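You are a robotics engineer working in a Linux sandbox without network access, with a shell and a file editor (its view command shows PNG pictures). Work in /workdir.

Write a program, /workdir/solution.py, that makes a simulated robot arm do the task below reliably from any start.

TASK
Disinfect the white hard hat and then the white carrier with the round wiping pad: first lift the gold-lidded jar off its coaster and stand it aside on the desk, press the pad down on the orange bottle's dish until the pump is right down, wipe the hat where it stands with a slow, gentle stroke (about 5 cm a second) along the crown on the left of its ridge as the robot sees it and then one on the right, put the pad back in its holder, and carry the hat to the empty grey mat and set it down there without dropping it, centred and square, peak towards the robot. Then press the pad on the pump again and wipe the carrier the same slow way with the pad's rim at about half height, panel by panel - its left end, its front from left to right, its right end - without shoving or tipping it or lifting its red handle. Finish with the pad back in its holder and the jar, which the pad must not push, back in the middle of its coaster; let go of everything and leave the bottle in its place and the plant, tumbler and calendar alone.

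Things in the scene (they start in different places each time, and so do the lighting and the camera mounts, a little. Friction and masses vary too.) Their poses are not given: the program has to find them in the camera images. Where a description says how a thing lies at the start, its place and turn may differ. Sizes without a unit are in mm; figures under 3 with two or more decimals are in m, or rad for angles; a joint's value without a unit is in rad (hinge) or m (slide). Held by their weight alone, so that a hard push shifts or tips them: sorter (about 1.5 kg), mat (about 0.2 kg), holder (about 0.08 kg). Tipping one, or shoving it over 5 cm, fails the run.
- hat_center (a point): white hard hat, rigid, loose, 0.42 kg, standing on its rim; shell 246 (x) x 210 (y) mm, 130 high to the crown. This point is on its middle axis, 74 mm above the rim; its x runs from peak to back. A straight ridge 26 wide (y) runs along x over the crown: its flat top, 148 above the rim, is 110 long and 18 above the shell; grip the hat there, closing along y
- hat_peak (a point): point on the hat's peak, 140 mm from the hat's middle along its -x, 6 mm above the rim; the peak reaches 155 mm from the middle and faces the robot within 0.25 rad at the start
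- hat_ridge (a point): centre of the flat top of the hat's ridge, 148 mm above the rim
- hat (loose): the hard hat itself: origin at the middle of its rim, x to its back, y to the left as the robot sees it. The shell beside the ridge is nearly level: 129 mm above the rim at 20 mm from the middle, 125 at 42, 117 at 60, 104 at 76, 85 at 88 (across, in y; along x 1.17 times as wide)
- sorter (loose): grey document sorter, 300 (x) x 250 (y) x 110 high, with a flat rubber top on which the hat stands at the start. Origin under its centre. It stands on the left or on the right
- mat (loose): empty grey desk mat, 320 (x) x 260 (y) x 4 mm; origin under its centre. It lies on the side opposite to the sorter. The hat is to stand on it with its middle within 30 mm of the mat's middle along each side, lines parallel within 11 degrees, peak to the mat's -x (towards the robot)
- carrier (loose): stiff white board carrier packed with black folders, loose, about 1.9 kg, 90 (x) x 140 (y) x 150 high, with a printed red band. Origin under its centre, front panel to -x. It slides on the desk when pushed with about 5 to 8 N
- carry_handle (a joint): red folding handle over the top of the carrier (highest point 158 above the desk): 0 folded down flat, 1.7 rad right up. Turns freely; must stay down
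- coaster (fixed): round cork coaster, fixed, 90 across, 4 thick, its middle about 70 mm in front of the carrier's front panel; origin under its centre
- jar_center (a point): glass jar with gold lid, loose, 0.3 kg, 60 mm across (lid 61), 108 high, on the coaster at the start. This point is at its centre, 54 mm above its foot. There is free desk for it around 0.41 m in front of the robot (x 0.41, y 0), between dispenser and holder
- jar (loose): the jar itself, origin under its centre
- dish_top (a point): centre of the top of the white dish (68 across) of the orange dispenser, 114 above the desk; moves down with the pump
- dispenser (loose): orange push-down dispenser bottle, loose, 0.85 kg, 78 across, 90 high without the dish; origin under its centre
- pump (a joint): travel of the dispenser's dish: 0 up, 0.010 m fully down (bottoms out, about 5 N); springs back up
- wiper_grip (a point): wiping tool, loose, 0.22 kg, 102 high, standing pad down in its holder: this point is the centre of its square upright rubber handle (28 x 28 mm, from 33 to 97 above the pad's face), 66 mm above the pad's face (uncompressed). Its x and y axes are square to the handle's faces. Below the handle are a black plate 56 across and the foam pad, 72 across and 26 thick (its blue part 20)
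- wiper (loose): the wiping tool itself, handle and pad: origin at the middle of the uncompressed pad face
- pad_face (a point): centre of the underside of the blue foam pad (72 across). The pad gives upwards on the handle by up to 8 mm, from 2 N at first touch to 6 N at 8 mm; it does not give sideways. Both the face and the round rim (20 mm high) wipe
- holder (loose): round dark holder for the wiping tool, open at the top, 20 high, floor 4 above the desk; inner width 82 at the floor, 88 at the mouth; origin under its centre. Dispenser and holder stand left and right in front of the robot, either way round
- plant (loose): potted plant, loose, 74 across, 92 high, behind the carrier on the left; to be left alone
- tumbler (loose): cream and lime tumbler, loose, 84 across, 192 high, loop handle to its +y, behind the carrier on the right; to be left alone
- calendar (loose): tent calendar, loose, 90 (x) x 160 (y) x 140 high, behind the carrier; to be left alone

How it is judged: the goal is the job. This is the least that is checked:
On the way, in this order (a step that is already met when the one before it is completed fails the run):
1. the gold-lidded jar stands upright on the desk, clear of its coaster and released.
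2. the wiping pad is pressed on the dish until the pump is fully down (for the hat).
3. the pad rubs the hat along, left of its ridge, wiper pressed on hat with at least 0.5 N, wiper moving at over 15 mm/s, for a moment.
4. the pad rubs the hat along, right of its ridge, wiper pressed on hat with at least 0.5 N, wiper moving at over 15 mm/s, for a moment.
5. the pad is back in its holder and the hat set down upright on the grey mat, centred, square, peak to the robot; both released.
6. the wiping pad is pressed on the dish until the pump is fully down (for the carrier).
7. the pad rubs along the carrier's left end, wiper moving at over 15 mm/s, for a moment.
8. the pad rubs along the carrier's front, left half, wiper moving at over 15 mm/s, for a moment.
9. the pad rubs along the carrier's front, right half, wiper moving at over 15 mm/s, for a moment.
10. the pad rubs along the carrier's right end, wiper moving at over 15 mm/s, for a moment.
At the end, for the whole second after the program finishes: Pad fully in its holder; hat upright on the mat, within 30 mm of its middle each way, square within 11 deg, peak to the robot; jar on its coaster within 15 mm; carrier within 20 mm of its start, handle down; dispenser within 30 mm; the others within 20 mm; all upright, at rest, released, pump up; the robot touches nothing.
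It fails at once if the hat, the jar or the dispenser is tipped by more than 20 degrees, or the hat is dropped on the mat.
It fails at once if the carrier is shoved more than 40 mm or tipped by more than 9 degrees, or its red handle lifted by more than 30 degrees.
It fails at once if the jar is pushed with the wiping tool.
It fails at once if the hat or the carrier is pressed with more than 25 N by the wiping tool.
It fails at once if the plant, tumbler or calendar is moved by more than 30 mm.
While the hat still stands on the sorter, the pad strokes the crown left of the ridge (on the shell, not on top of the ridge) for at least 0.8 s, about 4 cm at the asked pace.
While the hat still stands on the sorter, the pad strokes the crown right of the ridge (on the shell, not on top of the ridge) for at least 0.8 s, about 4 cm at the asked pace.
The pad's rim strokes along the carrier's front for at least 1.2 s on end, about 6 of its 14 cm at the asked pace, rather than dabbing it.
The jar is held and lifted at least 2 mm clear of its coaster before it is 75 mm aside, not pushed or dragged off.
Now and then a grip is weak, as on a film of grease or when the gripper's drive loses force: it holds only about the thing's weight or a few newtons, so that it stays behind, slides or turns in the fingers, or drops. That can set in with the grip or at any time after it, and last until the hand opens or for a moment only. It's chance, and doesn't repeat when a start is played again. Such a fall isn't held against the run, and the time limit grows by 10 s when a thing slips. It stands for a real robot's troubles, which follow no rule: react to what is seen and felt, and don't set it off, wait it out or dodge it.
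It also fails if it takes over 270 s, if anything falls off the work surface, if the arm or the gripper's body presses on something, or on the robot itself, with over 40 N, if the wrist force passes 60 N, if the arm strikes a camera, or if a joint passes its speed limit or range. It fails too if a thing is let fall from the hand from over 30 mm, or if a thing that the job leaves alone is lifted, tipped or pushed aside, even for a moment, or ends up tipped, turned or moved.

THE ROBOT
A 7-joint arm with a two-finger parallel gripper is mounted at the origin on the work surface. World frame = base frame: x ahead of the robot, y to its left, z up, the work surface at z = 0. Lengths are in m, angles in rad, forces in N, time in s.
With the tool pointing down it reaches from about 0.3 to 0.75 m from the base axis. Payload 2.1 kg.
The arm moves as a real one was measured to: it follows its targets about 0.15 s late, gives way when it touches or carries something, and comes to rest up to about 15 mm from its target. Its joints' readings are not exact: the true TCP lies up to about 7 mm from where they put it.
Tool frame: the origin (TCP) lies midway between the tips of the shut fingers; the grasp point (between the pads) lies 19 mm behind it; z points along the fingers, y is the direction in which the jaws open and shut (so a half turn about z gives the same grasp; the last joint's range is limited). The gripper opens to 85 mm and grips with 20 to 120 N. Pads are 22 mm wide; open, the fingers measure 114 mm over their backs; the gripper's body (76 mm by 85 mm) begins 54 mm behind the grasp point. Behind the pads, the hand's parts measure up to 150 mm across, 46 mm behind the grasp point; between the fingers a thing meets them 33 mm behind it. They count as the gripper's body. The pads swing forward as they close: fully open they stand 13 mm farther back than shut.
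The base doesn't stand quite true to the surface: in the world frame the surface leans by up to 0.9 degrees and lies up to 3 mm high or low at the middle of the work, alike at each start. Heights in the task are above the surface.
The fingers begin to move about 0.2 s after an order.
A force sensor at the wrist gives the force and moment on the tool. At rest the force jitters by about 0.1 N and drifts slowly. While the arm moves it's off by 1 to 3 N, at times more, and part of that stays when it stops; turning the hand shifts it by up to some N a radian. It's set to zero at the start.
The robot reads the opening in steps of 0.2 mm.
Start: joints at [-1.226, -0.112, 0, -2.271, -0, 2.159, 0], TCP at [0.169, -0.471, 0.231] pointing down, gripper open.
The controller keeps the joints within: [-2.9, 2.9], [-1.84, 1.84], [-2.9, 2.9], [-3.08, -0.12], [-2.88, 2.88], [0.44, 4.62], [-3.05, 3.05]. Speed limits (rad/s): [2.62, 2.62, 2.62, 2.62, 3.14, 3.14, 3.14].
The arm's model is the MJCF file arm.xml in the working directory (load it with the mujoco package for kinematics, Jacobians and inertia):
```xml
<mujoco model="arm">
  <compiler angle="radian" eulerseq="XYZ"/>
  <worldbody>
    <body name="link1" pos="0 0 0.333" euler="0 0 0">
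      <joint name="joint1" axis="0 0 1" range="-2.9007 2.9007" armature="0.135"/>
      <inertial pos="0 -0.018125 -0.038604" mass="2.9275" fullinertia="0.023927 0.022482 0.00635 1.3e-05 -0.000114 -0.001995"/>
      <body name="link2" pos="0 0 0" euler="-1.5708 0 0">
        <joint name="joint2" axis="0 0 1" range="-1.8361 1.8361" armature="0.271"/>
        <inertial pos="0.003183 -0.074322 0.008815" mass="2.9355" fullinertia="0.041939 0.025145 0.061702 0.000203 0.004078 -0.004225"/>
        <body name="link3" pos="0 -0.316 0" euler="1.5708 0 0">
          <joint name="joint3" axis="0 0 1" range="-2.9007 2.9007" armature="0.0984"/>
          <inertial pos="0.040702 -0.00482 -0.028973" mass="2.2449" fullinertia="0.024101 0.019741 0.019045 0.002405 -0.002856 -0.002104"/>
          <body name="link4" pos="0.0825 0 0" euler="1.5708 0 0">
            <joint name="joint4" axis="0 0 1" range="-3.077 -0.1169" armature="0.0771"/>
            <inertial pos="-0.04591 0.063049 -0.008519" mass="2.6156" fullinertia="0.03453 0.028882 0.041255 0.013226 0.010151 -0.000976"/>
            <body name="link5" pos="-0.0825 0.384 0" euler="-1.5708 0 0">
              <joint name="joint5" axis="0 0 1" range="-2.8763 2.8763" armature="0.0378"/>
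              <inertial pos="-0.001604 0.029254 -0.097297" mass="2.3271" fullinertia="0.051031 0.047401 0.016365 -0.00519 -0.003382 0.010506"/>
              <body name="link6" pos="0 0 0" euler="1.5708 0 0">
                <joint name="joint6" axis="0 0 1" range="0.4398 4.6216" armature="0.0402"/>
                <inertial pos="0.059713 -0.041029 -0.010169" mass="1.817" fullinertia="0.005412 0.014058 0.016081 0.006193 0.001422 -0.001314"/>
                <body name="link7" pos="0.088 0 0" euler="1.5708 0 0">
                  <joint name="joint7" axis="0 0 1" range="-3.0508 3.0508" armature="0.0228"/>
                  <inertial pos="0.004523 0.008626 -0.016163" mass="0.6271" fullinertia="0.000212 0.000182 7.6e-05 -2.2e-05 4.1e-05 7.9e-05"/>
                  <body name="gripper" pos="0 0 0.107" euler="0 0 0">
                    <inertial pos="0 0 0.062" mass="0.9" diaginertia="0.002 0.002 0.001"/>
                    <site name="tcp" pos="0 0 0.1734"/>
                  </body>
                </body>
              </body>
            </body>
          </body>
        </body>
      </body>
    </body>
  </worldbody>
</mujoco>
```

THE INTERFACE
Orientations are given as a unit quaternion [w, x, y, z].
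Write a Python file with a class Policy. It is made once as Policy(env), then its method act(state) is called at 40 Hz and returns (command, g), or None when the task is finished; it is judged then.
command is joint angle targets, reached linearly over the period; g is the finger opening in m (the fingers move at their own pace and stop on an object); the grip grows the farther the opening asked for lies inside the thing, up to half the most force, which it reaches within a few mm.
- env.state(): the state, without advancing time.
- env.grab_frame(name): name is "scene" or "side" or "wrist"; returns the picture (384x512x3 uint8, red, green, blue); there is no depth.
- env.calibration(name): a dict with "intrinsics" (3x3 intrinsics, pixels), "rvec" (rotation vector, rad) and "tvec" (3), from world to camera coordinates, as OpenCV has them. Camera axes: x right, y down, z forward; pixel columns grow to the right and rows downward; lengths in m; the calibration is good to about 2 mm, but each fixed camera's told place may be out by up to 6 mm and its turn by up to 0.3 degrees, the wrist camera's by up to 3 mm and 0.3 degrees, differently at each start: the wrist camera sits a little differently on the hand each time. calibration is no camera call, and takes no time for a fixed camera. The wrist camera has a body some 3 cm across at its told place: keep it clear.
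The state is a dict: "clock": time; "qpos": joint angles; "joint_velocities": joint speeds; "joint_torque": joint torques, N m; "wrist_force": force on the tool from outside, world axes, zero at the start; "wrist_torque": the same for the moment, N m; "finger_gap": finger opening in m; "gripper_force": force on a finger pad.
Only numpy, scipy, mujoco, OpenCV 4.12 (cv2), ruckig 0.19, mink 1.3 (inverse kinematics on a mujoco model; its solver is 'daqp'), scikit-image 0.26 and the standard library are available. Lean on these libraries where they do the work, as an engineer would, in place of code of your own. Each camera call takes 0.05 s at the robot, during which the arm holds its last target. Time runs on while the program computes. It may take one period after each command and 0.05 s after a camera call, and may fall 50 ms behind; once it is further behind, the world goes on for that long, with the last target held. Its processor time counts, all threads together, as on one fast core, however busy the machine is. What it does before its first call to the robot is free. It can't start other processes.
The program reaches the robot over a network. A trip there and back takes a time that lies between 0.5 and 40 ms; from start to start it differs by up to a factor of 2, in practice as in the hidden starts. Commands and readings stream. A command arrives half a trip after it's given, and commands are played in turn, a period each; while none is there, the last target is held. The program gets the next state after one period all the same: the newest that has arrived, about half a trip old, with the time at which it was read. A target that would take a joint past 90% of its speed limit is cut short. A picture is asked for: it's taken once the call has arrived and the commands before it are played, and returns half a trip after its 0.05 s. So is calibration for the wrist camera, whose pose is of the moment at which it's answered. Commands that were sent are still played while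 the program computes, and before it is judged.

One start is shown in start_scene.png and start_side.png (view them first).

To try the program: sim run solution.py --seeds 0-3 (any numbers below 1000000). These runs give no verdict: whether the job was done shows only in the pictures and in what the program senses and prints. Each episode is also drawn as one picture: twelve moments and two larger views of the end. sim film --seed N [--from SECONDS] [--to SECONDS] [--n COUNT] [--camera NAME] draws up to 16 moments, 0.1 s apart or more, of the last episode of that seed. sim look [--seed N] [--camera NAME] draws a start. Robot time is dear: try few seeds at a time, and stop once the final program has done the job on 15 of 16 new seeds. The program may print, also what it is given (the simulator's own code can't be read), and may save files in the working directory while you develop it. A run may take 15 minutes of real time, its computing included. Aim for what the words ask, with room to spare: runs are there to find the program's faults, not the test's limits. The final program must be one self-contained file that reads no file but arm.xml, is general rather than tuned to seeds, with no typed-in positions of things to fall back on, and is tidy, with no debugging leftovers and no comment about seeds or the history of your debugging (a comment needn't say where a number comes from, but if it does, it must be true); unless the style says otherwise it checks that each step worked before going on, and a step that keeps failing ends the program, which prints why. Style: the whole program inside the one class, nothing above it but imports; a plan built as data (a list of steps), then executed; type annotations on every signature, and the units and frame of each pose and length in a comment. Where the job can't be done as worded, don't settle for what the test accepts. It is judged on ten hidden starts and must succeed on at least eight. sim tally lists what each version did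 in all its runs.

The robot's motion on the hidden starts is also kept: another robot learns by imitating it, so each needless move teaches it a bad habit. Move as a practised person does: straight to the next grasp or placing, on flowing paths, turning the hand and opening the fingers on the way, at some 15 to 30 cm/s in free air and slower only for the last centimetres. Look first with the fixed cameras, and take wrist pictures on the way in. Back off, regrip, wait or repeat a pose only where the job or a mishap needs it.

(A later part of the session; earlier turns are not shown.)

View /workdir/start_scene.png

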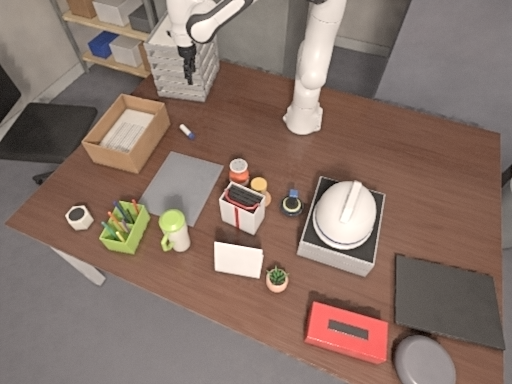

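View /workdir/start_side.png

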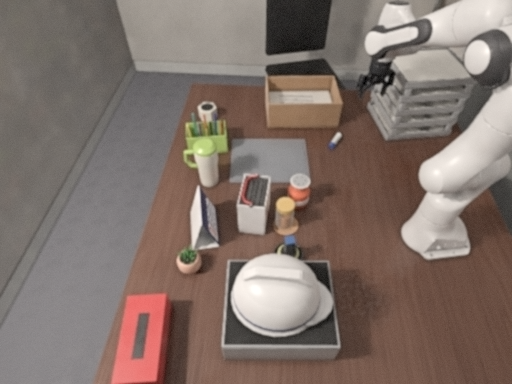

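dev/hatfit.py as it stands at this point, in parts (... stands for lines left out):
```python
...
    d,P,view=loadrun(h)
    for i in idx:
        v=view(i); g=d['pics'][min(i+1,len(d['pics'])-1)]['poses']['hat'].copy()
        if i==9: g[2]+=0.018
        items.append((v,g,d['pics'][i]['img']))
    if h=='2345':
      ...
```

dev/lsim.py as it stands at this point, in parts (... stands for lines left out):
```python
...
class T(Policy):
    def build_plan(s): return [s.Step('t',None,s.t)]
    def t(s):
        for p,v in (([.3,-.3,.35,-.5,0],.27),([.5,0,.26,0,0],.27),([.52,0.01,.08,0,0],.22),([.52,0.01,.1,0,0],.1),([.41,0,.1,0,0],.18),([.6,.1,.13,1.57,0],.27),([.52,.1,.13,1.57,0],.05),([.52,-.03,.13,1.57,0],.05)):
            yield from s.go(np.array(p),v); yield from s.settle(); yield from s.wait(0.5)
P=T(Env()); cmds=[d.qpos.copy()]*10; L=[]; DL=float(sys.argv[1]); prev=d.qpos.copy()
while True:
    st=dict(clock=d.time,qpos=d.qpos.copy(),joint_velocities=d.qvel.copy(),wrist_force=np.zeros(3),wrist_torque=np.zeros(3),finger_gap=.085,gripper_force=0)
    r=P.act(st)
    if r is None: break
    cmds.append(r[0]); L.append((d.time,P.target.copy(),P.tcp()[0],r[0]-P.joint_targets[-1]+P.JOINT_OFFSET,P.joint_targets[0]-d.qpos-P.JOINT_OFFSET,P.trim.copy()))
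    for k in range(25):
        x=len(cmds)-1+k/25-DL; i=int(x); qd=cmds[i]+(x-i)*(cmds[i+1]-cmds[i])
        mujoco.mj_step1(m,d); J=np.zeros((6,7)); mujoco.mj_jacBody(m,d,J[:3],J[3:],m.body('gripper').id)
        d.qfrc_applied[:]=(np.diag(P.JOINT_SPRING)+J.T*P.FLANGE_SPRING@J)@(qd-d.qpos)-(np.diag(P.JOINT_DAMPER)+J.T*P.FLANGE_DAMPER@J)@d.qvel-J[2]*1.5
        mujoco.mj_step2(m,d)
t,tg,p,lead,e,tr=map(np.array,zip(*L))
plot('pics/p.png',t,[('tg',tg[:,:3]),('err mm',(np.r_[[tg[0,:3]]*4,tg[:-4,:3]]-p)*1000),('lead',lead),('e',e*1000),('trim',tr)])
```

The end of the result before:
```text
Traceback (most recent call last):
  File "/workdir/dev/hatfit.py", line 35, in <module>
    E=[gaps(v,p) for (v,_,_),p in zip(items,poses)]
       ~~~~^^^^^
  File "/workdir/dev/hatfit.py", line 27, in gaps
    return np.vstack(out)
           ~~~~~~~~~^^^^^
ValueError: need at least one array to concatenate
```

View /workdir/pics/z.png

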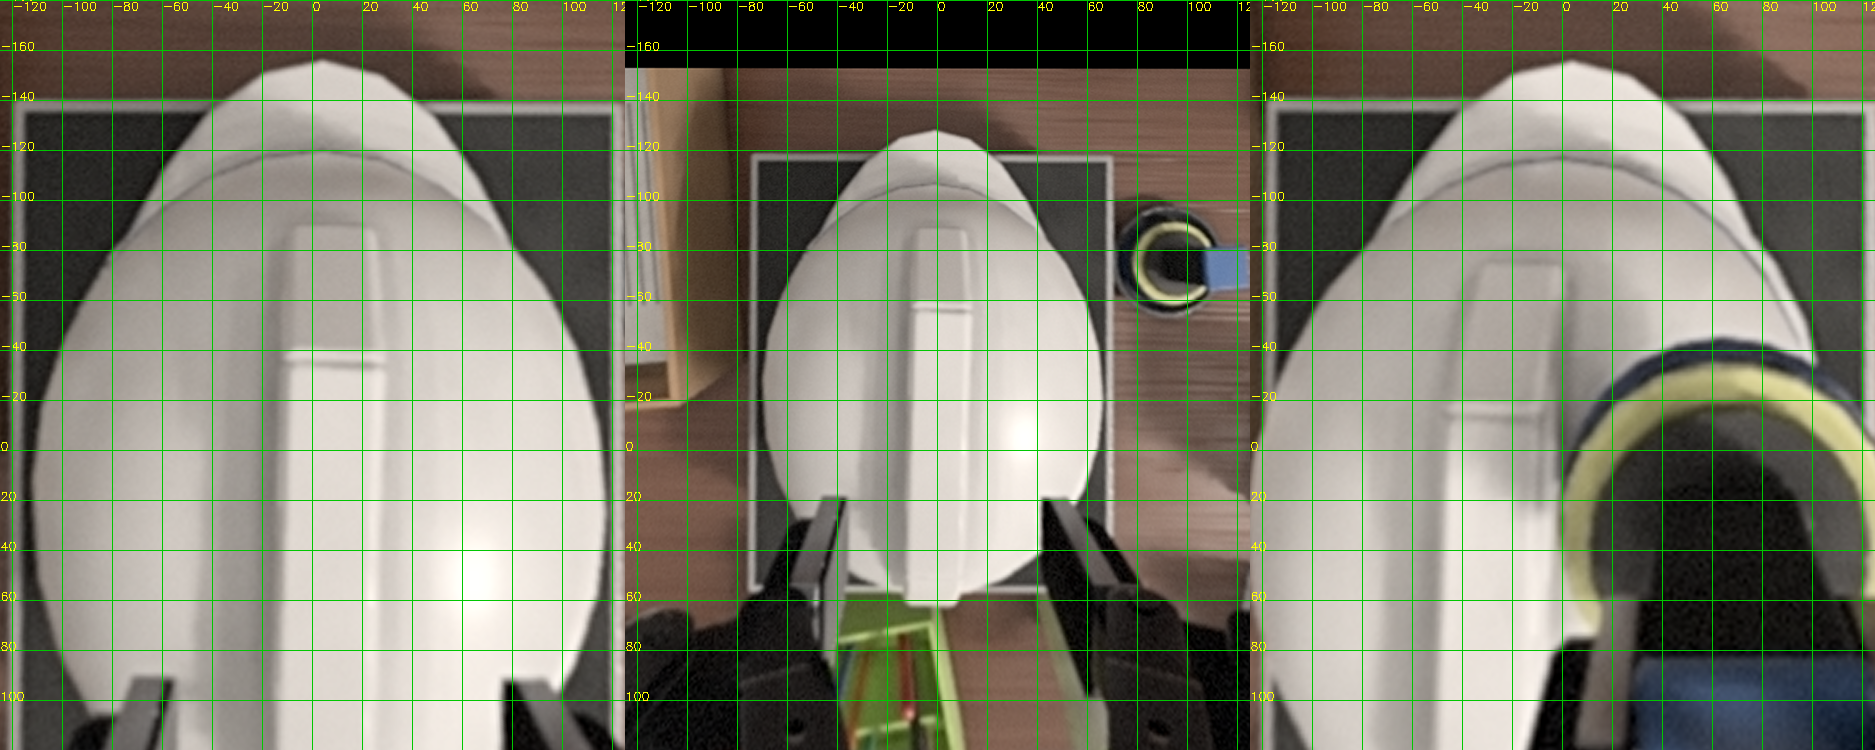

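```bash
cd /workdir; sed -i "s/if i==9: g\[2\]+=0.018/if i==9: g=d['pics'][9]['poses']['hat']+(0,0,0.018,0)/" dev/hatfit.py; python dev/hatfit.py
```

View /workdir/pics/z.png

```text
[ 96.018  99.    105.736  22.087  41.457  57.235  77.704] 0.2096146627330235
[ 95.992  99.    105.772  22.375  41.311  57.339  77.553] 0.2315711295759319
[ 543.603 -395.958  113.015   -8.387] [ 543.79  -396.077  112.769   -8.971] 0.8103448275862069
[ 543.707 -395.925  113.729   -6.176] [ 543.727 -395.912  113.109   -6.328] 0.9365079365079365
[ 545.986 -397.438  131.545  -13.754] [ 545.908 -397.438  131.132  -14.384] 0.9629629629629629
[532.535 379.295  10.312 -58.41 ] [532.753 379.941  10.317 -51.356] 0.8771929824561403
[ 549.738 -385.605  117.603   11.846] [ 547.16  -388.226  113.245    7.259] 1.0
[ 538.65  -365.402  131.122   64.026] [ 539.036 -376.37   122.647   51.394] 0.935064935064935
[ 535.781  360.244  116.577 -113.686] [ 536.115  360.354  116.702 -110.515] 0.7966101694915254
[569.418 304.736 113.04  -31.153] [569.708 305.382 113.074 -26.653] 1.0
[568.181 306.83  118.556   3.59 ] [568.314 306.762 117.534   2.468] 0.9491525423728814
[567.969 307.194 116.759   6.89 ] [568.133 307.339 116.406   8.8  ] 0.9824561403508771
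[ 522.599 -396.585  111.916   37.274] [ 522.614 -396.69   111.518   37.167] 1.0
```

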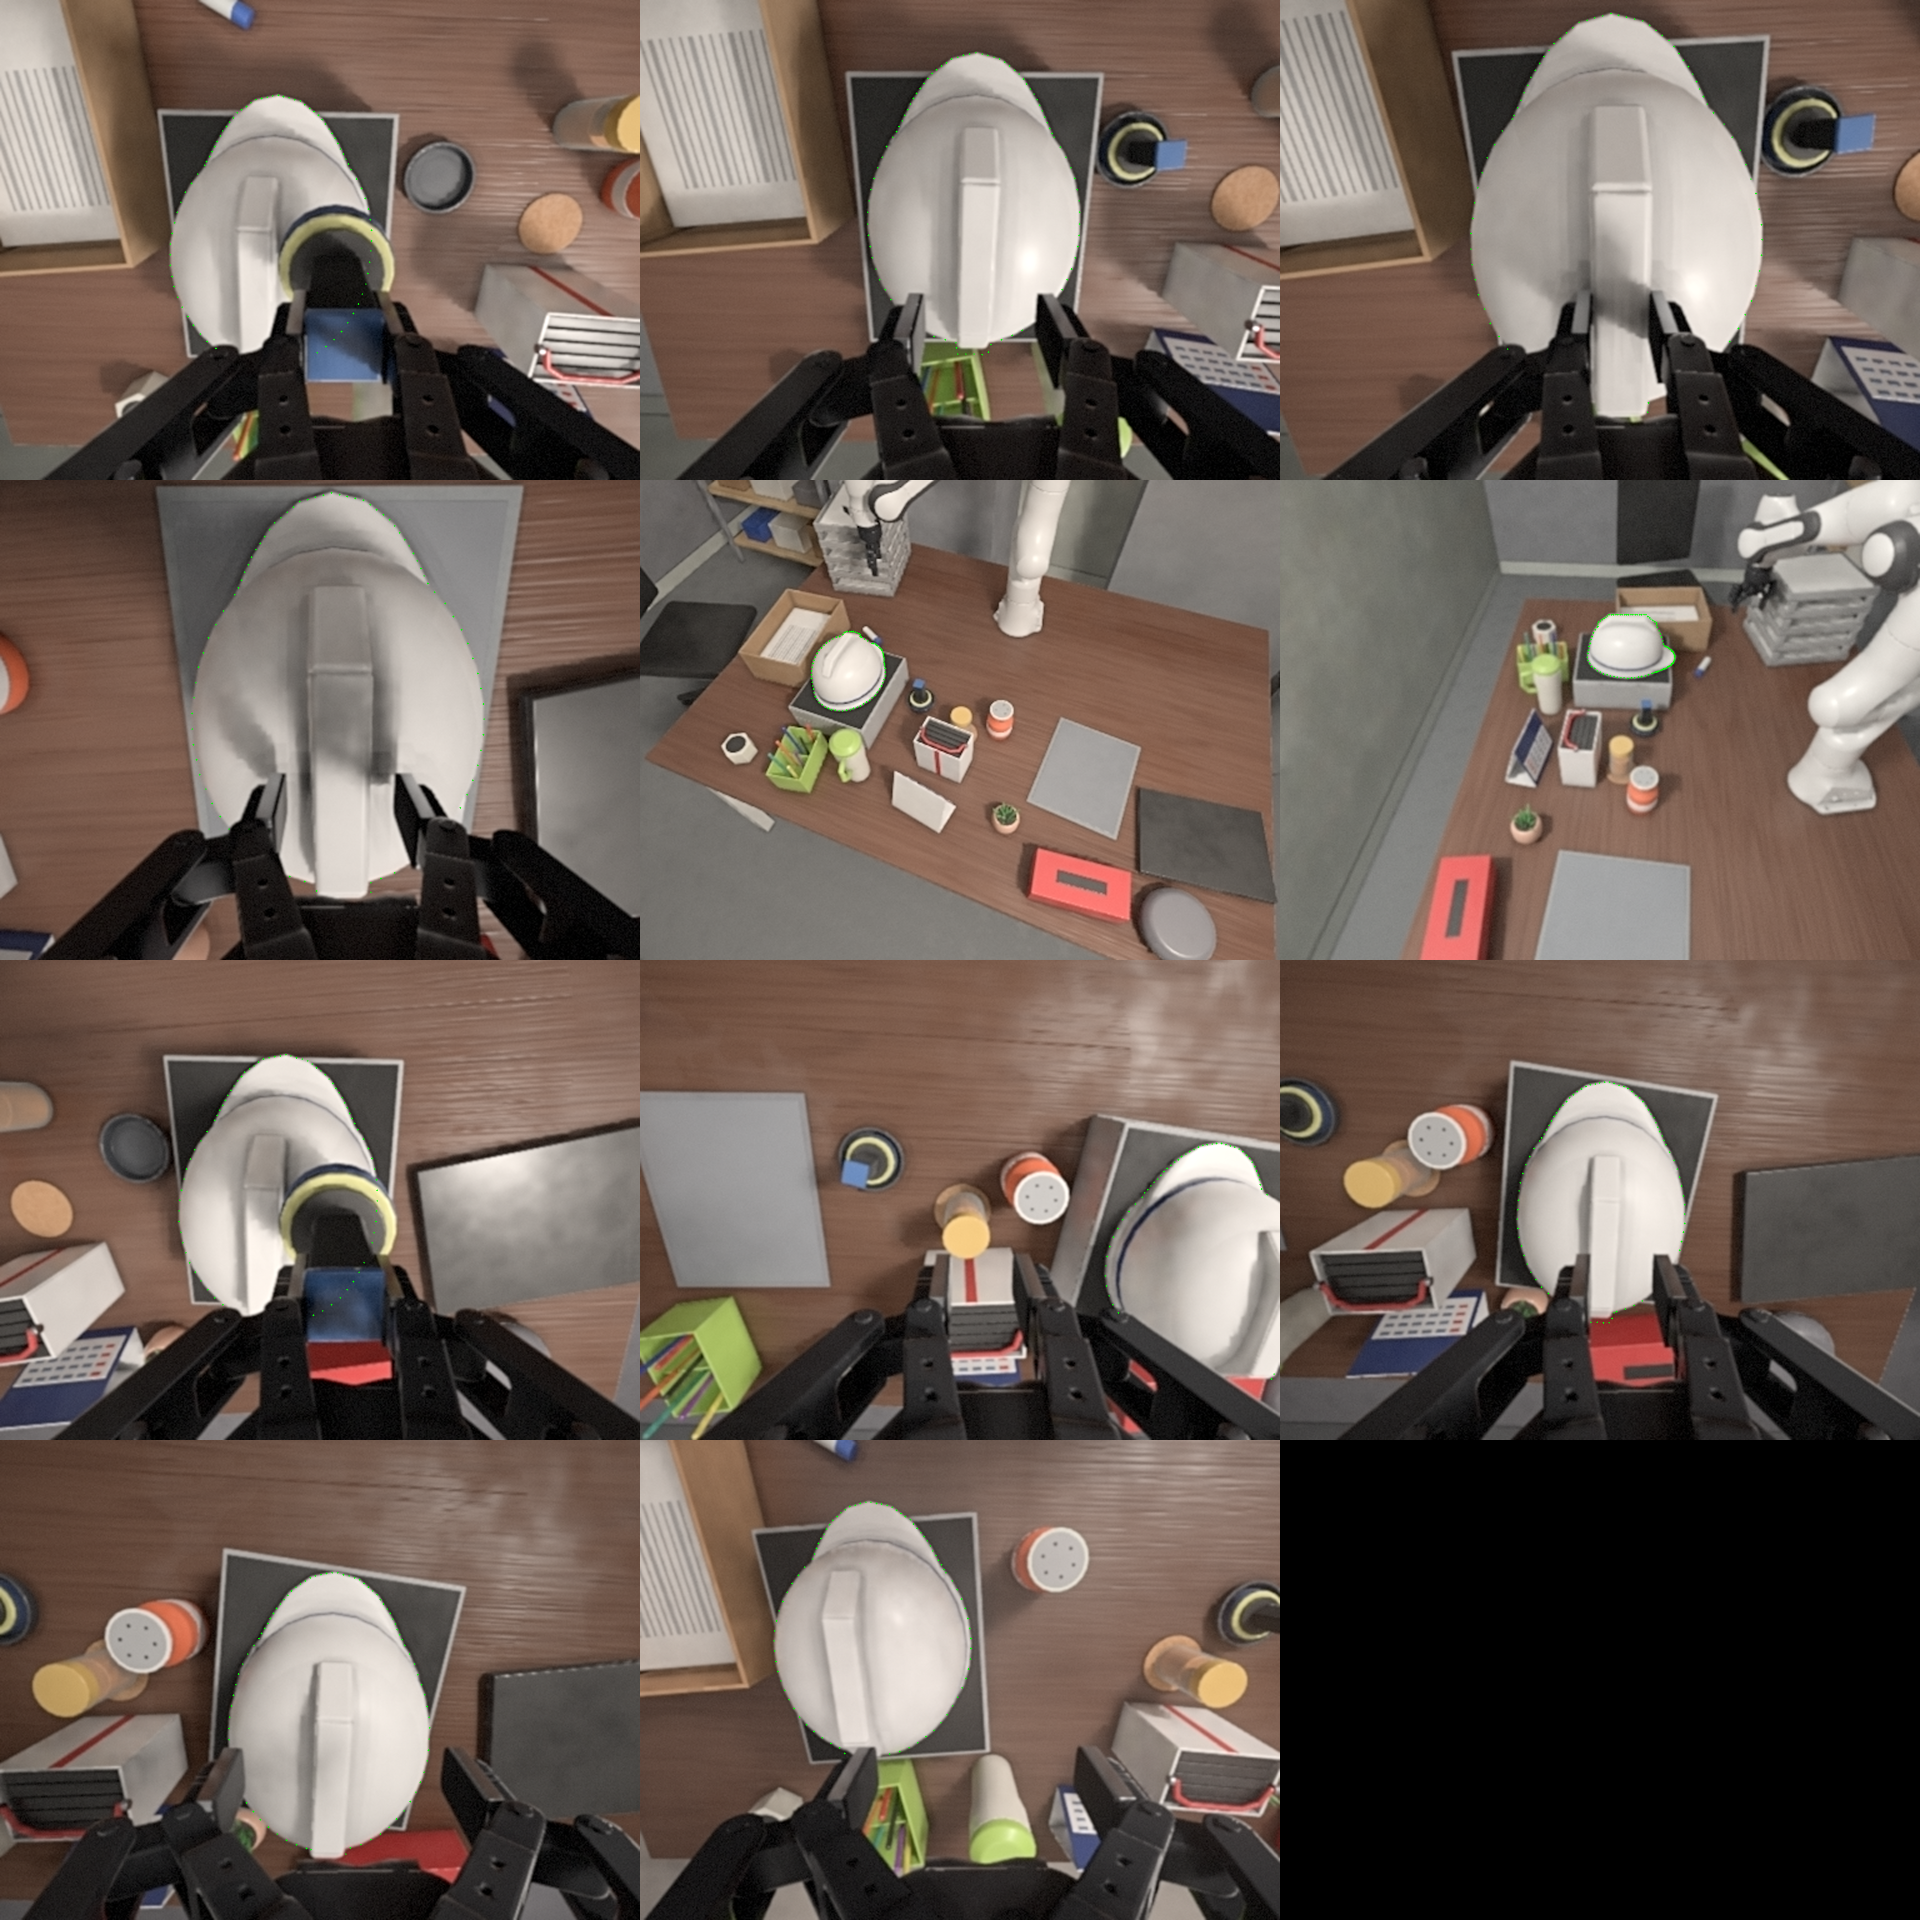

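```bash
cd /workdir; cp solution.py dev/v1.py; python - <<'E'
s=open('solution.py').read()
def rep(a,b,n=1):
    global s
    assert s.count(a)>=1,a
    s=s.replace(a,b)
def between(a,b,new):
    global s
    i=s.index(a); j=s.index(b,i); s=s[:i]+new+s[j:]

between("    A thing's pose is",'    """\n\n    Command','''    A pose is [x, y, z, yaw, pitch] in the world: a turn about z, then one about the turned y.
    A thing's pose is that of its own frame. A hand pose is that of the TCP; at
    yaw = pitch = 0 the fingers point down and close along world y.
''')
rep("        lift: float     # m, world z, to clear what it stands on or in\n","        lift: float     # m, world z, to clear what it stands on or in\n")
between("    FREE_SPEED =","    # The room things take",'''    FREE_SPEED = 0.25    # m/s
    CLIMB_SPEED = 0.18   # m/s, up and down
    NEAR_SPEED = 0.06    # m/s, the last centimetres
    TOUCH_SPEED = 0.02   # m/s, feeling for a surface
    WIPE_SPEED = 0.05    # m/s
    MARGIN = 0.015       # m, kept round everything when travelling
    UP = np.array([0, 0, 1.0, 0, 0])  # pose change of 1 m along world z

    GRIPS = {
        'jar': Grip(0.060, 0.085, 0.074, 0.014, 2.9),
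        'wiper': Grip(0.028, 0.056, 0.066, 0.024, 2.2),
        'hat': Grip(0.025, 0.050, 0.133, 0.014, 4.1),
    }
''')
rep("        self.in_hand = np.zeros(4)              # held thing's origin (m, tool) and yaw less the hand's\n",
"        self.in_hand = np.zeros(3)              # m, tool: the held thing's origin\n        self.lean = 0.0                         # its pitch less the hand's\n        self.loose: str | None = None           # a thing that has to be looked for again\n")

between("    def survey(self)","    def plan_crown(",'''    def survey(self) -> Motion:
        """Finds everything with the fixed cameras, then sharpens it from above the jar."""
        self.find_all([self.fixed_view('scene'), self.fixed_view('side')])
        yield from self.travel(self.pose(self.poses['jar'][:3] + (-0.015, 0, 0.26), self.poses['carrier'][3]))
        view = yield from self.look()
        rough = {name: pose.copy() for name, pose in self.poses.items()}
        for name in ('dispenser', 'carrier', 'jar'):
            self.refind(name, view)
        desk = np.mean([self.poses['dispenser'][2], self.poses['carrier'][2], self.poses['jar'][2] - self.BASE])
        for name, base in (('dispenser', 0.0), ('carrier', 0.0), ('jar', self.BASE), ('wiper', self.BASE)):
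            self.poses[name][2] = desk + base
            self.refind(name, view, height_spread=0.0003)
        shift = np.mean([(self.poses[name] - rough[name])[:2] for name in ('dispenser', 'carrier', 'jar')], axis=0)
        for name in ('hat', 'sorter', 'mat', 'plant', 'tumbler', 'calendar'):
            self.poses[name][:2] += shift
        self.poses['coaster'] = self.poses['jar'] - self.BASE * self.UP
        self.poses['holder'] = self.poses['wiper'] - self.BASE * self.UP
        self.poses['aside'] = self.pose(np.r_[self.free_spot(), desk])

    def free_spot(self) -> np.ndarray:
        """The place (m, world x and y) on the free desk that leaves enough room round the jar."""
        spots = self.FREE_DESK + np.array(list(itertools.product(np.linspace(-0.05, 0.01, 13), np.linspace(-0.05, 0.05, 21))))
        room = np.min([np.linalg.norm(spots - self.poses[name][:2], axis=1) - wanted
                       for name, wanted in (('coaster', 0.105), ('dispenser', 0.125), ('holder', 0.125))], axis=0)
        return spots[np.argmax(np.minimum(room, 0) - 0.1 * np.linalg.norm(spots - self.FREE_DESK, axis=1))]

    def pick(self, name: str) -> Motion:
        """Grips a thing from above, lifts it clear and makes sure that it came along."""
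        grip = self.GRIPS[name]
        self.loose = name
        if name == 'hat':
            yield from self.travel(self.hand_over(name) + (-0.01, 0, 0.085, 0, 0), grip.opening)
            self.refind(name, (yield from self.look()))
        grasp = self.hand_over(name)
        yield from self.travel(grasp + 0.012 * self.UP, grip.opening)
        yield from self.go(grasp, self.NEAR_SPEED, blend=0.05)
        self.touching, self.opening = True, grip.width - 0.010
        yield from self.await_fingers()
        self.check(abs(self.state['finger_gap'] - grip.width) < 0.004, f'the fingers did not close on the {name}')
        self.held = name
        self.note_grip(self.poses[name])
        self.touching, self.load = False, grip.weight
        yield from self.go(self.goal() + grip.lift * self.UP, self.NEAR_SPEED)
        self.check_grip((yield from self.look()), 0.006)

    def hand_over(self, name: str) -> np.ndarray:
        """The hand pose (world) that grips a thing where it stands."""
        pose = self.poses[name]
        yaw = {'jar': self.poses['carrier'][3], 'wiper': self.nearest_turn(pose[3], np.pi / 2, 0.0), 'hat': pose[3]}[name]
        return self.pose(pose[:3] + (0, 0, self.GRIPS[name].height), yaw)

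    def note_grip(self, pose: np.ndarray) -> None:
        """Notes how the thing sits in the hand, given its pose (world) now."""
        position, rotation = self.tcp()
        self.in_hand, self.lean = rotation.T @ (pose[:3] - position), pose[4] - self.target[4]

    def measure_grip(self, view: View) -> bool:
        """Measures in a wrist picture how the thing sits in the hand; returns whether it was seen there."""
        expected = self.held_pose()
        pivot = self.tcp()[0] + (0, 0, 0.019)  # m, world: the grasp point
        best, best_quality = expected, 0.0
        for turn, slide in itertools.product((0, -0.2, 0.2, -0.45, 0.45), (0, 0.007, -0.007, 0.014, -0.014, 0.024)):
            guess = expected + (0, 0, 0, 0, turn)
            guess[:3] = pivot + self.rotation(guess) @ (self.rotation(expected).T @ (expected[:3] - pivot) - (0, 0, slide))
            pose, quality = self.fit(self.held, [view], guess, 0.01, 0.0 if self.held == 'jar' else 0.1)
            if quality > best_quality:
                best, best_quality = pose, quality
            if quality > 0.7:
                break
        if best_quality > 0.4:
            self.note_grip(best)
        return best_quality > 0.4

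    def check_grip(self, view: View, tolerance: float) -> None:
        """Makes sure that the thing has neither slid (by over the tolerance, m) nor turned in the fingers."""
        height = self.in_hand[2]
        self.check(self.measure_grip(view), f'the {self.held} is not to be seen in the hand')
        slide = self.in_hand[2] - height
        self.check(abs(slide) < tolerance and abs(self.lean) < 0.10,
                   f'the {self.held} has slipped in the fingers ({slide:.3f} m, {self.lean:.2f} rad)')

    def hand_for(self, point: np.ndarray, yaw: float) -> np.ndarray:
        """The hand pose (world) that holds the thing upright with its origin at a point (m, world)."""
        hand = self.pose(point, yaw, -self.lean if abs(self.lean) > 0.10 else 0.0)
        hand[:3] -= self.tool_rotation(hand) @ self.in_hand
        return hand

    def held_pose(self) -> np.ndarray:
        """The held thing's pose (world) now."""
        position, rotation = self.tcp()
        return self.pose(position + rotation @ self.in_hand, self.target[3], self.target[4] + self.lean)

    def put_jar(self, place: str) -> Motion:
        """Carries the jar low over the desk and stands it on the free spot or the coaster."""
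        spot = self.poses[place][:3] + (0, 0, self.BASE if place == 'coaster' else 0.0)
        hand = self.hand_for(spot, self.goal()[3])
        yield from self.go(np.r_[hand[:2], self.goal()[2:]], 0.16, blend=0.2)
        yield from self.set_down(hand)
        self.check_place('jar', spot, 0.008 if place == 'coaster' else 0.02)

    def put_wiper(self) -> Motion:
        floor = self.poses['holder'][:3] + (0, 0, self.BASE)
        hand = self.hand_for(floor, self.poses['carrier'][3])
        yield from self.travel(hand + 0.024 * self.UP)
        yield from self.set_down(hand)
        self.check_place('wiper', floor, 0.010)

    def put_hat(self) -> Motion:
        mat = self.poses['mat']
        middle = mat[:3] + (0, 0, self.BASE)
        hand = self.hand_for(middle, mat[3])
        yield from self.travel(hand + 0.026 * self.UP)
        yield from self.set_down(hand, 0.016)
        self.check_place('hat', middle, 0.015)
        self.check(abs(self.poses['hat'][3] - mat[3]) < 0.10, 'the hat is not square on the mat')

    def set_down(self, hand: np.ndarray, tolerance: float = 0.010) -> Motion:
        """Lowers the held thing until it stands, within a tolerance (m) of this hand pose (world), and lets go."""
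        name = self.held
        yield from self.lower(hand, tolerance, self.GRIPS[name].weight + 0.8)
        self.check(self.tcp()[0][2] - hand[2] < tolerance, f'the {name} has caught on something')
        yield from self.let_go()

    def let_go(self) -> Motion:
        self.poses[self.held] = self.held_pose() * (1, 1, 1, 1, 0)
        self.opening = self.GRIPS[self.held].opening
        self.held, self.load = None, 0.0
        self.target[2] = self.tcp()[0][2]
        self.touching = True
        yield from self.await_fingers()
        self.touching = False

    def check_place(self, name: str, point: np.ndarray, tolerance: float) -> None:
        """Makes sure that the thing just let go stands within a tolerance (m) of a point (m, world)."""
        self.refind(name, self.wrist_view(), reach=0.009)
        miss = self.poses[name][:3] - point
        self.check(np.linalg.norm(miss[:2]) < tolerance and abs(miss[2]) < 0.012, f'the {name} is off its place by {miss.round(3)} m')

    def press_pump(self, next_up: str) -> Motion:
        """Presses the pad on the dish until pump (10 mm) and pad (8 mm) have both bottomed out."""
        dish = self.poses['dispenser'][:3] + (0, 0, self.DISH_TOP)
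        yaw = self.poses['hat'][3] if next_up == 'hat' else (self.goal()[3] + self.carrier_yaw()) / 2
        hand = self.hand_for(dish, yaw)
        yield from self.travel(hand + 0.018 * self.UP)
        pressed = yield from self.lower(hand, 0.034, 9.5, 0.035)
        yield from self.wait(0.15)
        depth = dish[2] - self.held_pose()[2]
        self.check(pressed and 0.010 < depth < 0.026, f'the pump did not bottom out (depth {depth:.3f} m)')
        yield from self.go(hand + 0.008 * self.UP, self.CLIMB_SPEED, blend=0.15)
        self.touching = False

    def wipe_hat(self, side: int) -> Motion:
        """One stroke along the crown: side 1 is the left, front to back; -1 the right, back to front."""
        start, end = self.plan_crown(side)
        if np.linalg.norm((self.goal() - self.poses['hat'])[:2]) > 0.11:
            yield from self.travel(start + 0.038 * self.UP)
            view = yield from self.look()
            self.check_grip(view, 0.006)
            self.refind('hat', view)
            self.refind('sorter', view)
            start, end = self.plan_crown(side)
        else:
            yield from self.travel(start + 0.020 * self.UP)
        idle = self.idle_wrench()
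        met = yield from self.lower(start, 0.014, 1.8)
        self.check(met and abs(self.tcp()[0][2] - start[2]) < 0.010, 'the pad did not meet the crown')
        forces = yield from self.rub(end - start, -self.UP, 3.2, lambda: self.wrench()[2] - idle[2])
        self.check(np.mean(forces > 1.0) > 0.75, 'the pad did not stay on the hat')
        self.touching = False

''')
rep("return self.hand_for(self.to_world(hat, np.array([x, y, 0.129])), hat[3])","return self.hand_for(self.to_world(hat, np.array([x, y, 0.129])), hat[3])")
rep("+ (0, 0, 0.035, 0, 0))), 0.0)","+ 0.035 * self.UP)), 0.0)")
rep("0.013 + self.PAD_RADIUS + 0.008","0.013 + self.PAD_RADIUS + 0.009")
between("        out = np.r_[self.to_world(np.r_[0, 0, 0","        idle = self.wrench(6)",'''        out = self.pose(self.rotation(carrier) @ np.r_[outward, 0])
        start, end = (self.hand_for(point, yaw) for point in self.plan_stroke(np.array(outward)))
        standoff = 0.009 * out
        entry, leave = (np.r_[pose[:2], max(pose[2], self.rim_floor(pose + 1.3 * standoff)), pose[3:]] for pose in (start, end))
        if self.beside_carrier():
            yield from self.round_corner(entry + standoff, out)
            yield from self.settle()
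        else:
            yield from self.travel(entry + standoff)
            self.check_grip((yield from self.look()), 0.006)
''')
rep("idle = self.wrench(6)","idle = self.wrench(4)")
between("        self.touching = True\n        self.check((yield from self.feel(-0.022","    def plan_stroke",'''        self.check((yield from self.feel(-0.021 * out, 0.015, lambda: push() > 0.6)), 'the pad did not meet the carrier')
        if entry[2] > start[2]:
            yield from self.rub(start - entry, -out, 1.0, push)
        forces = yield from self.rub(end - start, -out, 1.8, push)
        if leave[2] > end[2]:
            yield from self.rub(leave - end, -out, 0.8, push)
        self.check(np.mean(forces > 0.4) > 0.85, 'the pad did not stay on the carrier')
        yield from self.go(self.goal() + 1.3 * standoff, self.NEAR_SPEED, blend=0.2)
        self.touching = False

''')
rep('''    def rim_floor(self, hand: np.ndarray, gap: float) -> float:
        """The lowest TCP height (m, world) at which the pad keeps a gap (m) to the carrier's neighbours."""''','''    def rim_floor(self, hand: np.ndarray) -> float:
        """The lowest TCP height (m, world) at which the pad clears the carrier's neighbours at a hand pose (world)."""''')
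rep("self.PAD_RADIUS + gap)[0] for name","self.PAD_RADIUS + 0.005)[0] for name")
rep("self.rim_floor(pose, 0.004)","self.rim_floor(pose)")
rep("pad = self.held_point()","pad = self.held_pose()")
between("    def withdraw(self)","    # ------------------------------------------------------------------ touch",'''    def withdraw(self) -> Motion:
        yield from self.go(self.goal() + 0.10 * self.UP, self.CLIMB_SPEED)
        yield from self.settle()

    # ------------------------------------------------------------------ mishaps

    def watch(self) -> None:
        """Raises a mishap when the held thing is gone or the hand runs into something."""
        if self.held and self.state['finger_gap'] < self.GRIPS[self.held].width - 0.005:
            name, self.held, self.load = self.held, None, 0.0
            raise self.Mishap(f'the {name} has slipped out of the fingers')
        if not self.touching and len(self.pending) and np.linalg.norm((self.wrench(3) - self.idle_wrench())[:3]) > 15:
            self.touching = True
            raise self.Mishap('the hand has run into something')

    def recover(self) -> Motion:
        """Puts down what is still in the hand, so that it can be gripped afresh, and finds it again."""
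        self.target[:3] = self.tcp()[0]
        if self.held == 'wiper' and self.touching:
            away = self.goal() - self.poses['carrier']
            yield from self.go(self.goal() + (0.006 * self.pose(np.r_[away[:2], 0]) / np.linalg.norm(away[:2])
                                              if self.beside_carrier() else 0.03 * self.UP), self.NEAR_SPEED)
        self.touching = False
        if self.held:
            yield from self.put_aside()
        if self.loose:
            yield from self.find_again(self.loose)

    def put_aside(self) -> Motion:
        """Gets a badly held thing safely out of the hand."""
        name = self.held
        self.measure_grip((yield from self.look()))
        pose = self.held_pose()
        if name == 'jar':
            on_coaster = np.linalg.norm((pose - self.poses['coaster'])[:2]) < 0.045
            rest = self.pose(np.r_[pose[:2], self.poses['coaster'][2] + self.BASE * on_coaster], pose[3])
        elif name == 'wiper':
            rest = self.poses['holder'] + self.BASE * self.UP
        else:
            rests = (self.poses['sorter'] + 0.110 * self.UP, self.poses['mat'] + self.BASE * self.UP)
            rest = min(rests, key=lambda place: np.linalg.norm((place - pose)[:2]))
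        if np.linalg.norm((rest - pose)[:2]) < (0.03 if name == 'hat' else 0.005):
            hand = self.hand_for(np.r_[pose[:2], rest[2]], pose[3])
        else:
            hand = self.hand_for(rest[:3], rest[3] if name == 'hat' else self.poses['carrier'][3])
            yield from self.travel(hand + 0.024 * self.UP)
        if self.goal()[2] - hand[2] > 0.004:
            yield from self.lower(hand, 0.008, self.GRIPS[name].weight + 0.8)
        yield from self.let_go()

    def find_again(self, name: str) -> Motion:
        """Looks for a thing that may have moved: first where it was left, then all round."""
        self.opening = max(self.opening, self.GRIPS[name].opening)
        yield from self.await_fingers()
        yield from self.travel(self.hand_over(name) + 0.10 * self.UP)
        self.refind(name, (yield from self.look()), reach=0.03)

''')
between("    def feel(self","    def await_fingers",'''    def feel(self, move: np.ndarray, speed: float, met: Callable[[], bool]) -> Motion:
        """Makes a move (hand pose change, world) until met() holds; returns whether it did."""
        self.touching = True
        self.queue(move, self.profile(move, speed))
        while len(self.pending):
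            yield self.tick()
            if met():
                self.halt()
                return True
        return False

    def lower(self, hand: np.ndarray, beyond: float, force: float, speed: float = TOUCH_SPEED) -> Motion:
        """Comes down, ever slower, to a hand pose (world) and at most 'beyond' (m) past it,
        until the hand is pushed up by a force (N); returns whether it was."""
        idle = self.idle_wrench()[2]
        slow = min(self.goal()[2] - hand[2], 0.005 + 0.5 * speed)  # m, left to the slow move
        brisk = hand + slow * self.UP - self.goal()
        self.queue(brisk, self.profile(brisk, self.NEAR_SPEED - speed))
        return (yield from self.feel(-(slow + beyond) * self.UP, speed, lambda: self.wrench(3)[2] - idle > force))

    def rub(self, move: np.ndarray, inward: np.ndarray, force: float, measure: Callable[[], float]) -> Motion:
        """Strokes (hand pose change, world) while pressing along 'inward' (the same, 1 m long)
        with a force (N); returns the forces measured on the way."""
        self.queue(move, self.profile(move, self.WIPE_SPEED))
        forces, depth = [], 0.0
        while len(self.pending):
            forces.append(measure())
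            advance = np.clip(0.003 * (force - forces[-1]), -0.03, 0.01) * self.PERIOD  # m
            depth += advance
            self.check(depth < 0.011, 'the pad gives way')
            self.target += advance * inward
            yield self.tick()
        return np.array(forces)

''')
rep("""        here, up = self.goal(), np.array([0, 0, 1.0, 0, 0])
        across = (hand - here) * (1 - up)""","""        here = self.goal()
        across = (hand - here) * (1 - self.UP)""")
rep("(cruise - here[2]) * up, (hand[2] - cruise) * up","(cruise - here[2]) * self.UP, (hand[2] - cruise) * self.UP")
rep("0.8 * self.FREE_SPEED","self.CLIMB_SPEED")
rep("""            self.opening = opening
        yield from self.play(0.2)""","""            self.opening = opening
        yield from self.play(0.3)""")
rep("self.turn(pose[3])[:2, :2]","self.rotation(pose)[:2, :2]")
rep('''    # ------------------------------------------------------------------ the arm
''','''    def look(self) -> Motion:
        """Comes to rest and returns a wrist picture."""
        yield from self.settle()
        return self.wrist_view()

    # ------------------------------------------------------------------ the arm
''')
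rep("self.target = np.r_[position, np.arctan2(rotation[1, 0], rotation[0, 0]), 0]","self.target = self.pose(position, np.arctan2(rotation[1, 0], rotation[0, 0]))")
rep("self.tool_rotation(hand[3], hand[4])","self.tool_rotation(hand)")
rep("""        if len(self.pending):
            self.target, self.pending""","""        self.watch()
        if len(self.pending):
            self.target, self.pending""")
rep("""        self.acceleration += 0.4 * ((speed - self.speed) / self.PERIOD - self.acceleration)
        self.speed = speed
""","""        acceleration = np.clip((speed - self.speed) / self.PERIOD, -8, 8)
        self.speed = speed
""")
rep("        self.acceleration = np.zeros(7)         # rad/s^2\n","")
rep("inertial, self.acceleration)","inertial, acceleration)")
rep("self.slide += 0.4 * (np.clip(speed / 0.015 + error / 0.003, -1, 1) - self.slide)","self.slide += 0.6 * (np.clip(speed / 0.015 + error / (0.012 if self.touching else 0.003), -1, 1) - self.slide)")
between("    @staticmethod\n    def turn(","    @staticmethod\n    def nearest_turn",'''    @staticmethod
    def pose(position: Sequence[float], yaw: float = 0.0, pitch: float = 0.0) -> np.ndarray:
        """A pose (world) at a position (m, world)."""
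        return np.array([*position, yaw, pitch], float)

    @staticmethod
    def rotation(pose: np.ndarray) -> np.ndarray:
        """The rotation from the own frame of a thing at this pose to the world."""
        (cos_y, cos_p), (sin_y, sin_p) = np.cos(pose[3:]), np.sin(pose[3:])
        return np.array([[cos_y * cos_p, -sin_y, cos_y * sin_p], [sin_y * cos_p, cos_y, sin_y * sin_p], [-sin_p, 0, cos_p]])

    def tool_rotation(self, hand: np.ndarray) -> np.ndarray:
        """The rotation from the tool frame to the world at a hand pose."""
        return self.rotation(hand) * (1, -1, -1)

''')
rep("self.turn(pose[3]).T","self.rotation(pose).T")
rep("    PAD_RADIUS = 0.036      # m\n","    PAD_RADIUS = 0.036      # m\n    BASE = 0.004            # m, thickness of the coaster, the mat and the holder's floor\n")
rep("(0.105, 0.003)) * (1.17, 1, 1)","(0.1057, 0.004)) * (1.17, 1, 1)\n        peak = np.array([(x, side * y, z) for x, y in ((-0.155, 0), (-0.150, 0.022), (-0.137, 0.041), (-0.118, 0.057), (-0.083, 0.078))\n                         for side in (1, -1) for z in (0.001, 0.006)])")
rep("('white', lathe((0.074, 0.006)) - (0.080, 0, 0))","('white', peak)")
rep("box(0.088, 0.013, 0.110, 0.120)","box(0.088, 0.013, 0.108, 0.116)")
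rep("'wiper': [('blue', box(0.014, 0.014, 0.097, 0.102))],","'wiper': [('blue', box(0.014, 0.014, 0.097, 0.102)), ('yellow', lathe((0.036, 0.021), (0.036, 0.026)))],")
rep("            'orange':","            'yellow': np.maximum(np.minimum(green - blue, 3 * green - 2.6 * red), 0),\n            'orange':")
rep('"""A wrist picture, with the fingers and the carried pad masked out."""','"""A wrist picture, with the hand masked out."""')
rep("pose = guess + (0, 0, 0, turn)","pose = guess + (0, 0, 0, turn, 0)")
rep("return guess + np.r_[shifts[shift], turns[turn]]","return guess + self.pose(shifts[shift], turns[turn])")
rep('''guess: np.ndarray, height_spread: float = 0.003) -> tuple[np.ndarray, float]:
        """Snaps a silhouette to the edges near it; returns the pose (world) and the share of it that found one."""''','''guess: np.ndarray, height_spread: float,
            pitch_spread: float = 0.0) -> tuple[np.ndarray, float]:
        """Snaps a silhouette to the edges near it; returns the pose (world) and the share of the silhouette
        that found an edge. The spreads (m, rad) say how far height and pitch may stray from the guess."""''')
rep("np.array([0.05, 0.05, height_spread, 0.5])","np.array([0.05, 0.05, height_spread, 0.5, pitch_spread + 1e-5])")
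rep("1e-4 * np.eye(4)]","1e-4 * np.eye(5)]"); rep("change = np.zeros(4)","change = np.zeros(5)")
between("        for name, cue, height, size, base in (('jar'","    def refind(",'''        for name, cue, height, size, base in (('jar', 'gold', 0.108, 0.06, self.BASE), ('wiper', 'blue', 0.104, 0.03, self.BASE),
                                              ('dispenser', 'orange', 0.060, 0.07, 0.0)):
            self.locate(name, views, self.pose([*self.spot(views, cue, height, size, front, middle), base]), 0.02, 0.004, least=0.05)
        self.locate('carrier', views, self.pose([*self.poses['jar'][:2] + (0.115, 0), 0]), 0.054, 0.006, turns)
        self.locate('hat', views, self.pose([*self.spot(views, 'white', 0.21, 0.15, front, (-0.55, 0.55)), 0.11]), 0.06, 0.01, turns)
        x, y = self.poses['hat'][:2]
        self.locate('sorter', views, self.pose([x, y, 0]), 0.048, 0.008, np.linspace(-0.2, 0.2, 9))
        self.locate('mat', views, self.pose([x, -y, 0]), 0.15, 0.015, turns)
        self.locate('calendar', views, self.pose([np.mean(behind), 0, 0]), 0.12, 0.012, turns)
        self.poses['plant'] = self.pose([*self.spot(views, 'green', 0.075, 0.05, behind, (0.0, 0.35)), 0])
        self.poses['tumbler'] = self.pose([*self.spot(views, 'green', 0.185, 0.08, behind, (-0.33, 0.0)), 0])
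        self.poses['holder'] = self.poses['wiper'] - self.BASE * self.UP

''')
s=s[:s.index("    def refind(")]+'''    def refind(self, name: str, view: View, height_spread: float = 0.005, reach: float = 0.018) -> None:
        """Sharpens a thing's pose with a wrist picture, searching within a reach (m)."""
        turns = {'wiper': np.linspace(-0.7, 0.7, 9), 'hat': (-0.08, 0, 0.08)}.get(name, (0.0,))
        self.locate(name, [view], self.poses[name], reach, reach / 6, turns, 0.3, height_spread)
'''
open('solution.py','w').write(s)
E
python - <<'E'
s=open('/workdir/dev/lsim.py').read()
i=s.index("        for p,v in"); j=s.index("P=T(Env())")
s=s[:i]+'''        s.held=None
        yield from s.go(np.array([.35,-.2,.25,0,0]),.25)
        yield from s.go(np.array([.69,.117,.25,1.57,0]),.25)
        yield from s.go(np.array([.69,.117,.13,1.57,0]),.18); yield from s.settle()
        global wall
        for out,mv,nxt in (((0,1),(-.082,0),[(.565,.117),(.565,.066)]),((-1,0),(0,-.132),[(.565,-.117),(.61,-.117)]),((0,-1),(.082,0),[])):
            out=s.pose([*out,0]); p=s.tcp()[0]; n=out[:3]+0.02*np.cross([0,0,1],out[:3]); wall=(n,(p-0.009*out[:3])@n)
            yield from s.feel(-0.021*out,0.015,lambda:s.wrench()[:3]@out[:3]>0.6)
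            yield from s.rub(s.pose([*mv,0]),-out,1.8,lambda:s.wrench()[:3]@out[:3])
            yield from s.go(s.goal()+0.012*out,.06,.2); s.touching=False; wall=None
            for q in nxt: yield from s.go(np.array([*q,.13,1.57,0]),.15,.4)
            yield from s.settle()
wall=None; F=np.zeros(3)
for kv in sys.argv[2:]: exec(kv)
'''+s[j:]
s=s.replace("wrist_force=np.zeros(3)","wrist_force=F+np.random.randn(3)*0.05").replace("P.trim.copy()))","F.copy()))").replace("('trim',tr)","('F',tr)")
s=s.replace("        mujoco.mj_step2","""        F=np.zeros(3)
        if wall is not None:
            pad=d.site_xpos[0]+0.056*d.site_xmat[0].reshape(3,3)[:,2]; Jp=np.zeros((3,7)); mujoco.mj_jac(m,d,Jp,None,pad,m.body('gripper').id); v=Jp@d.qvel; pen=wall[1]-pad@wall[0]
            if pen>0:
                N=max(0,2e4*pen-60*v@wall[0]); vt=v-(v@wall[0])*wall[0]; F=N*wall[0]-0.45*N*vt/(np.linalg.norm(vt)+.003); d.qfrc_applied[:]+=Jp.T@F
        mujoco.mj_step2""")
open('/workdir/dev/lsim.py','w').write(s)
E
python dev/lsim.py 4.4
```

View /workdir/pics/p.png

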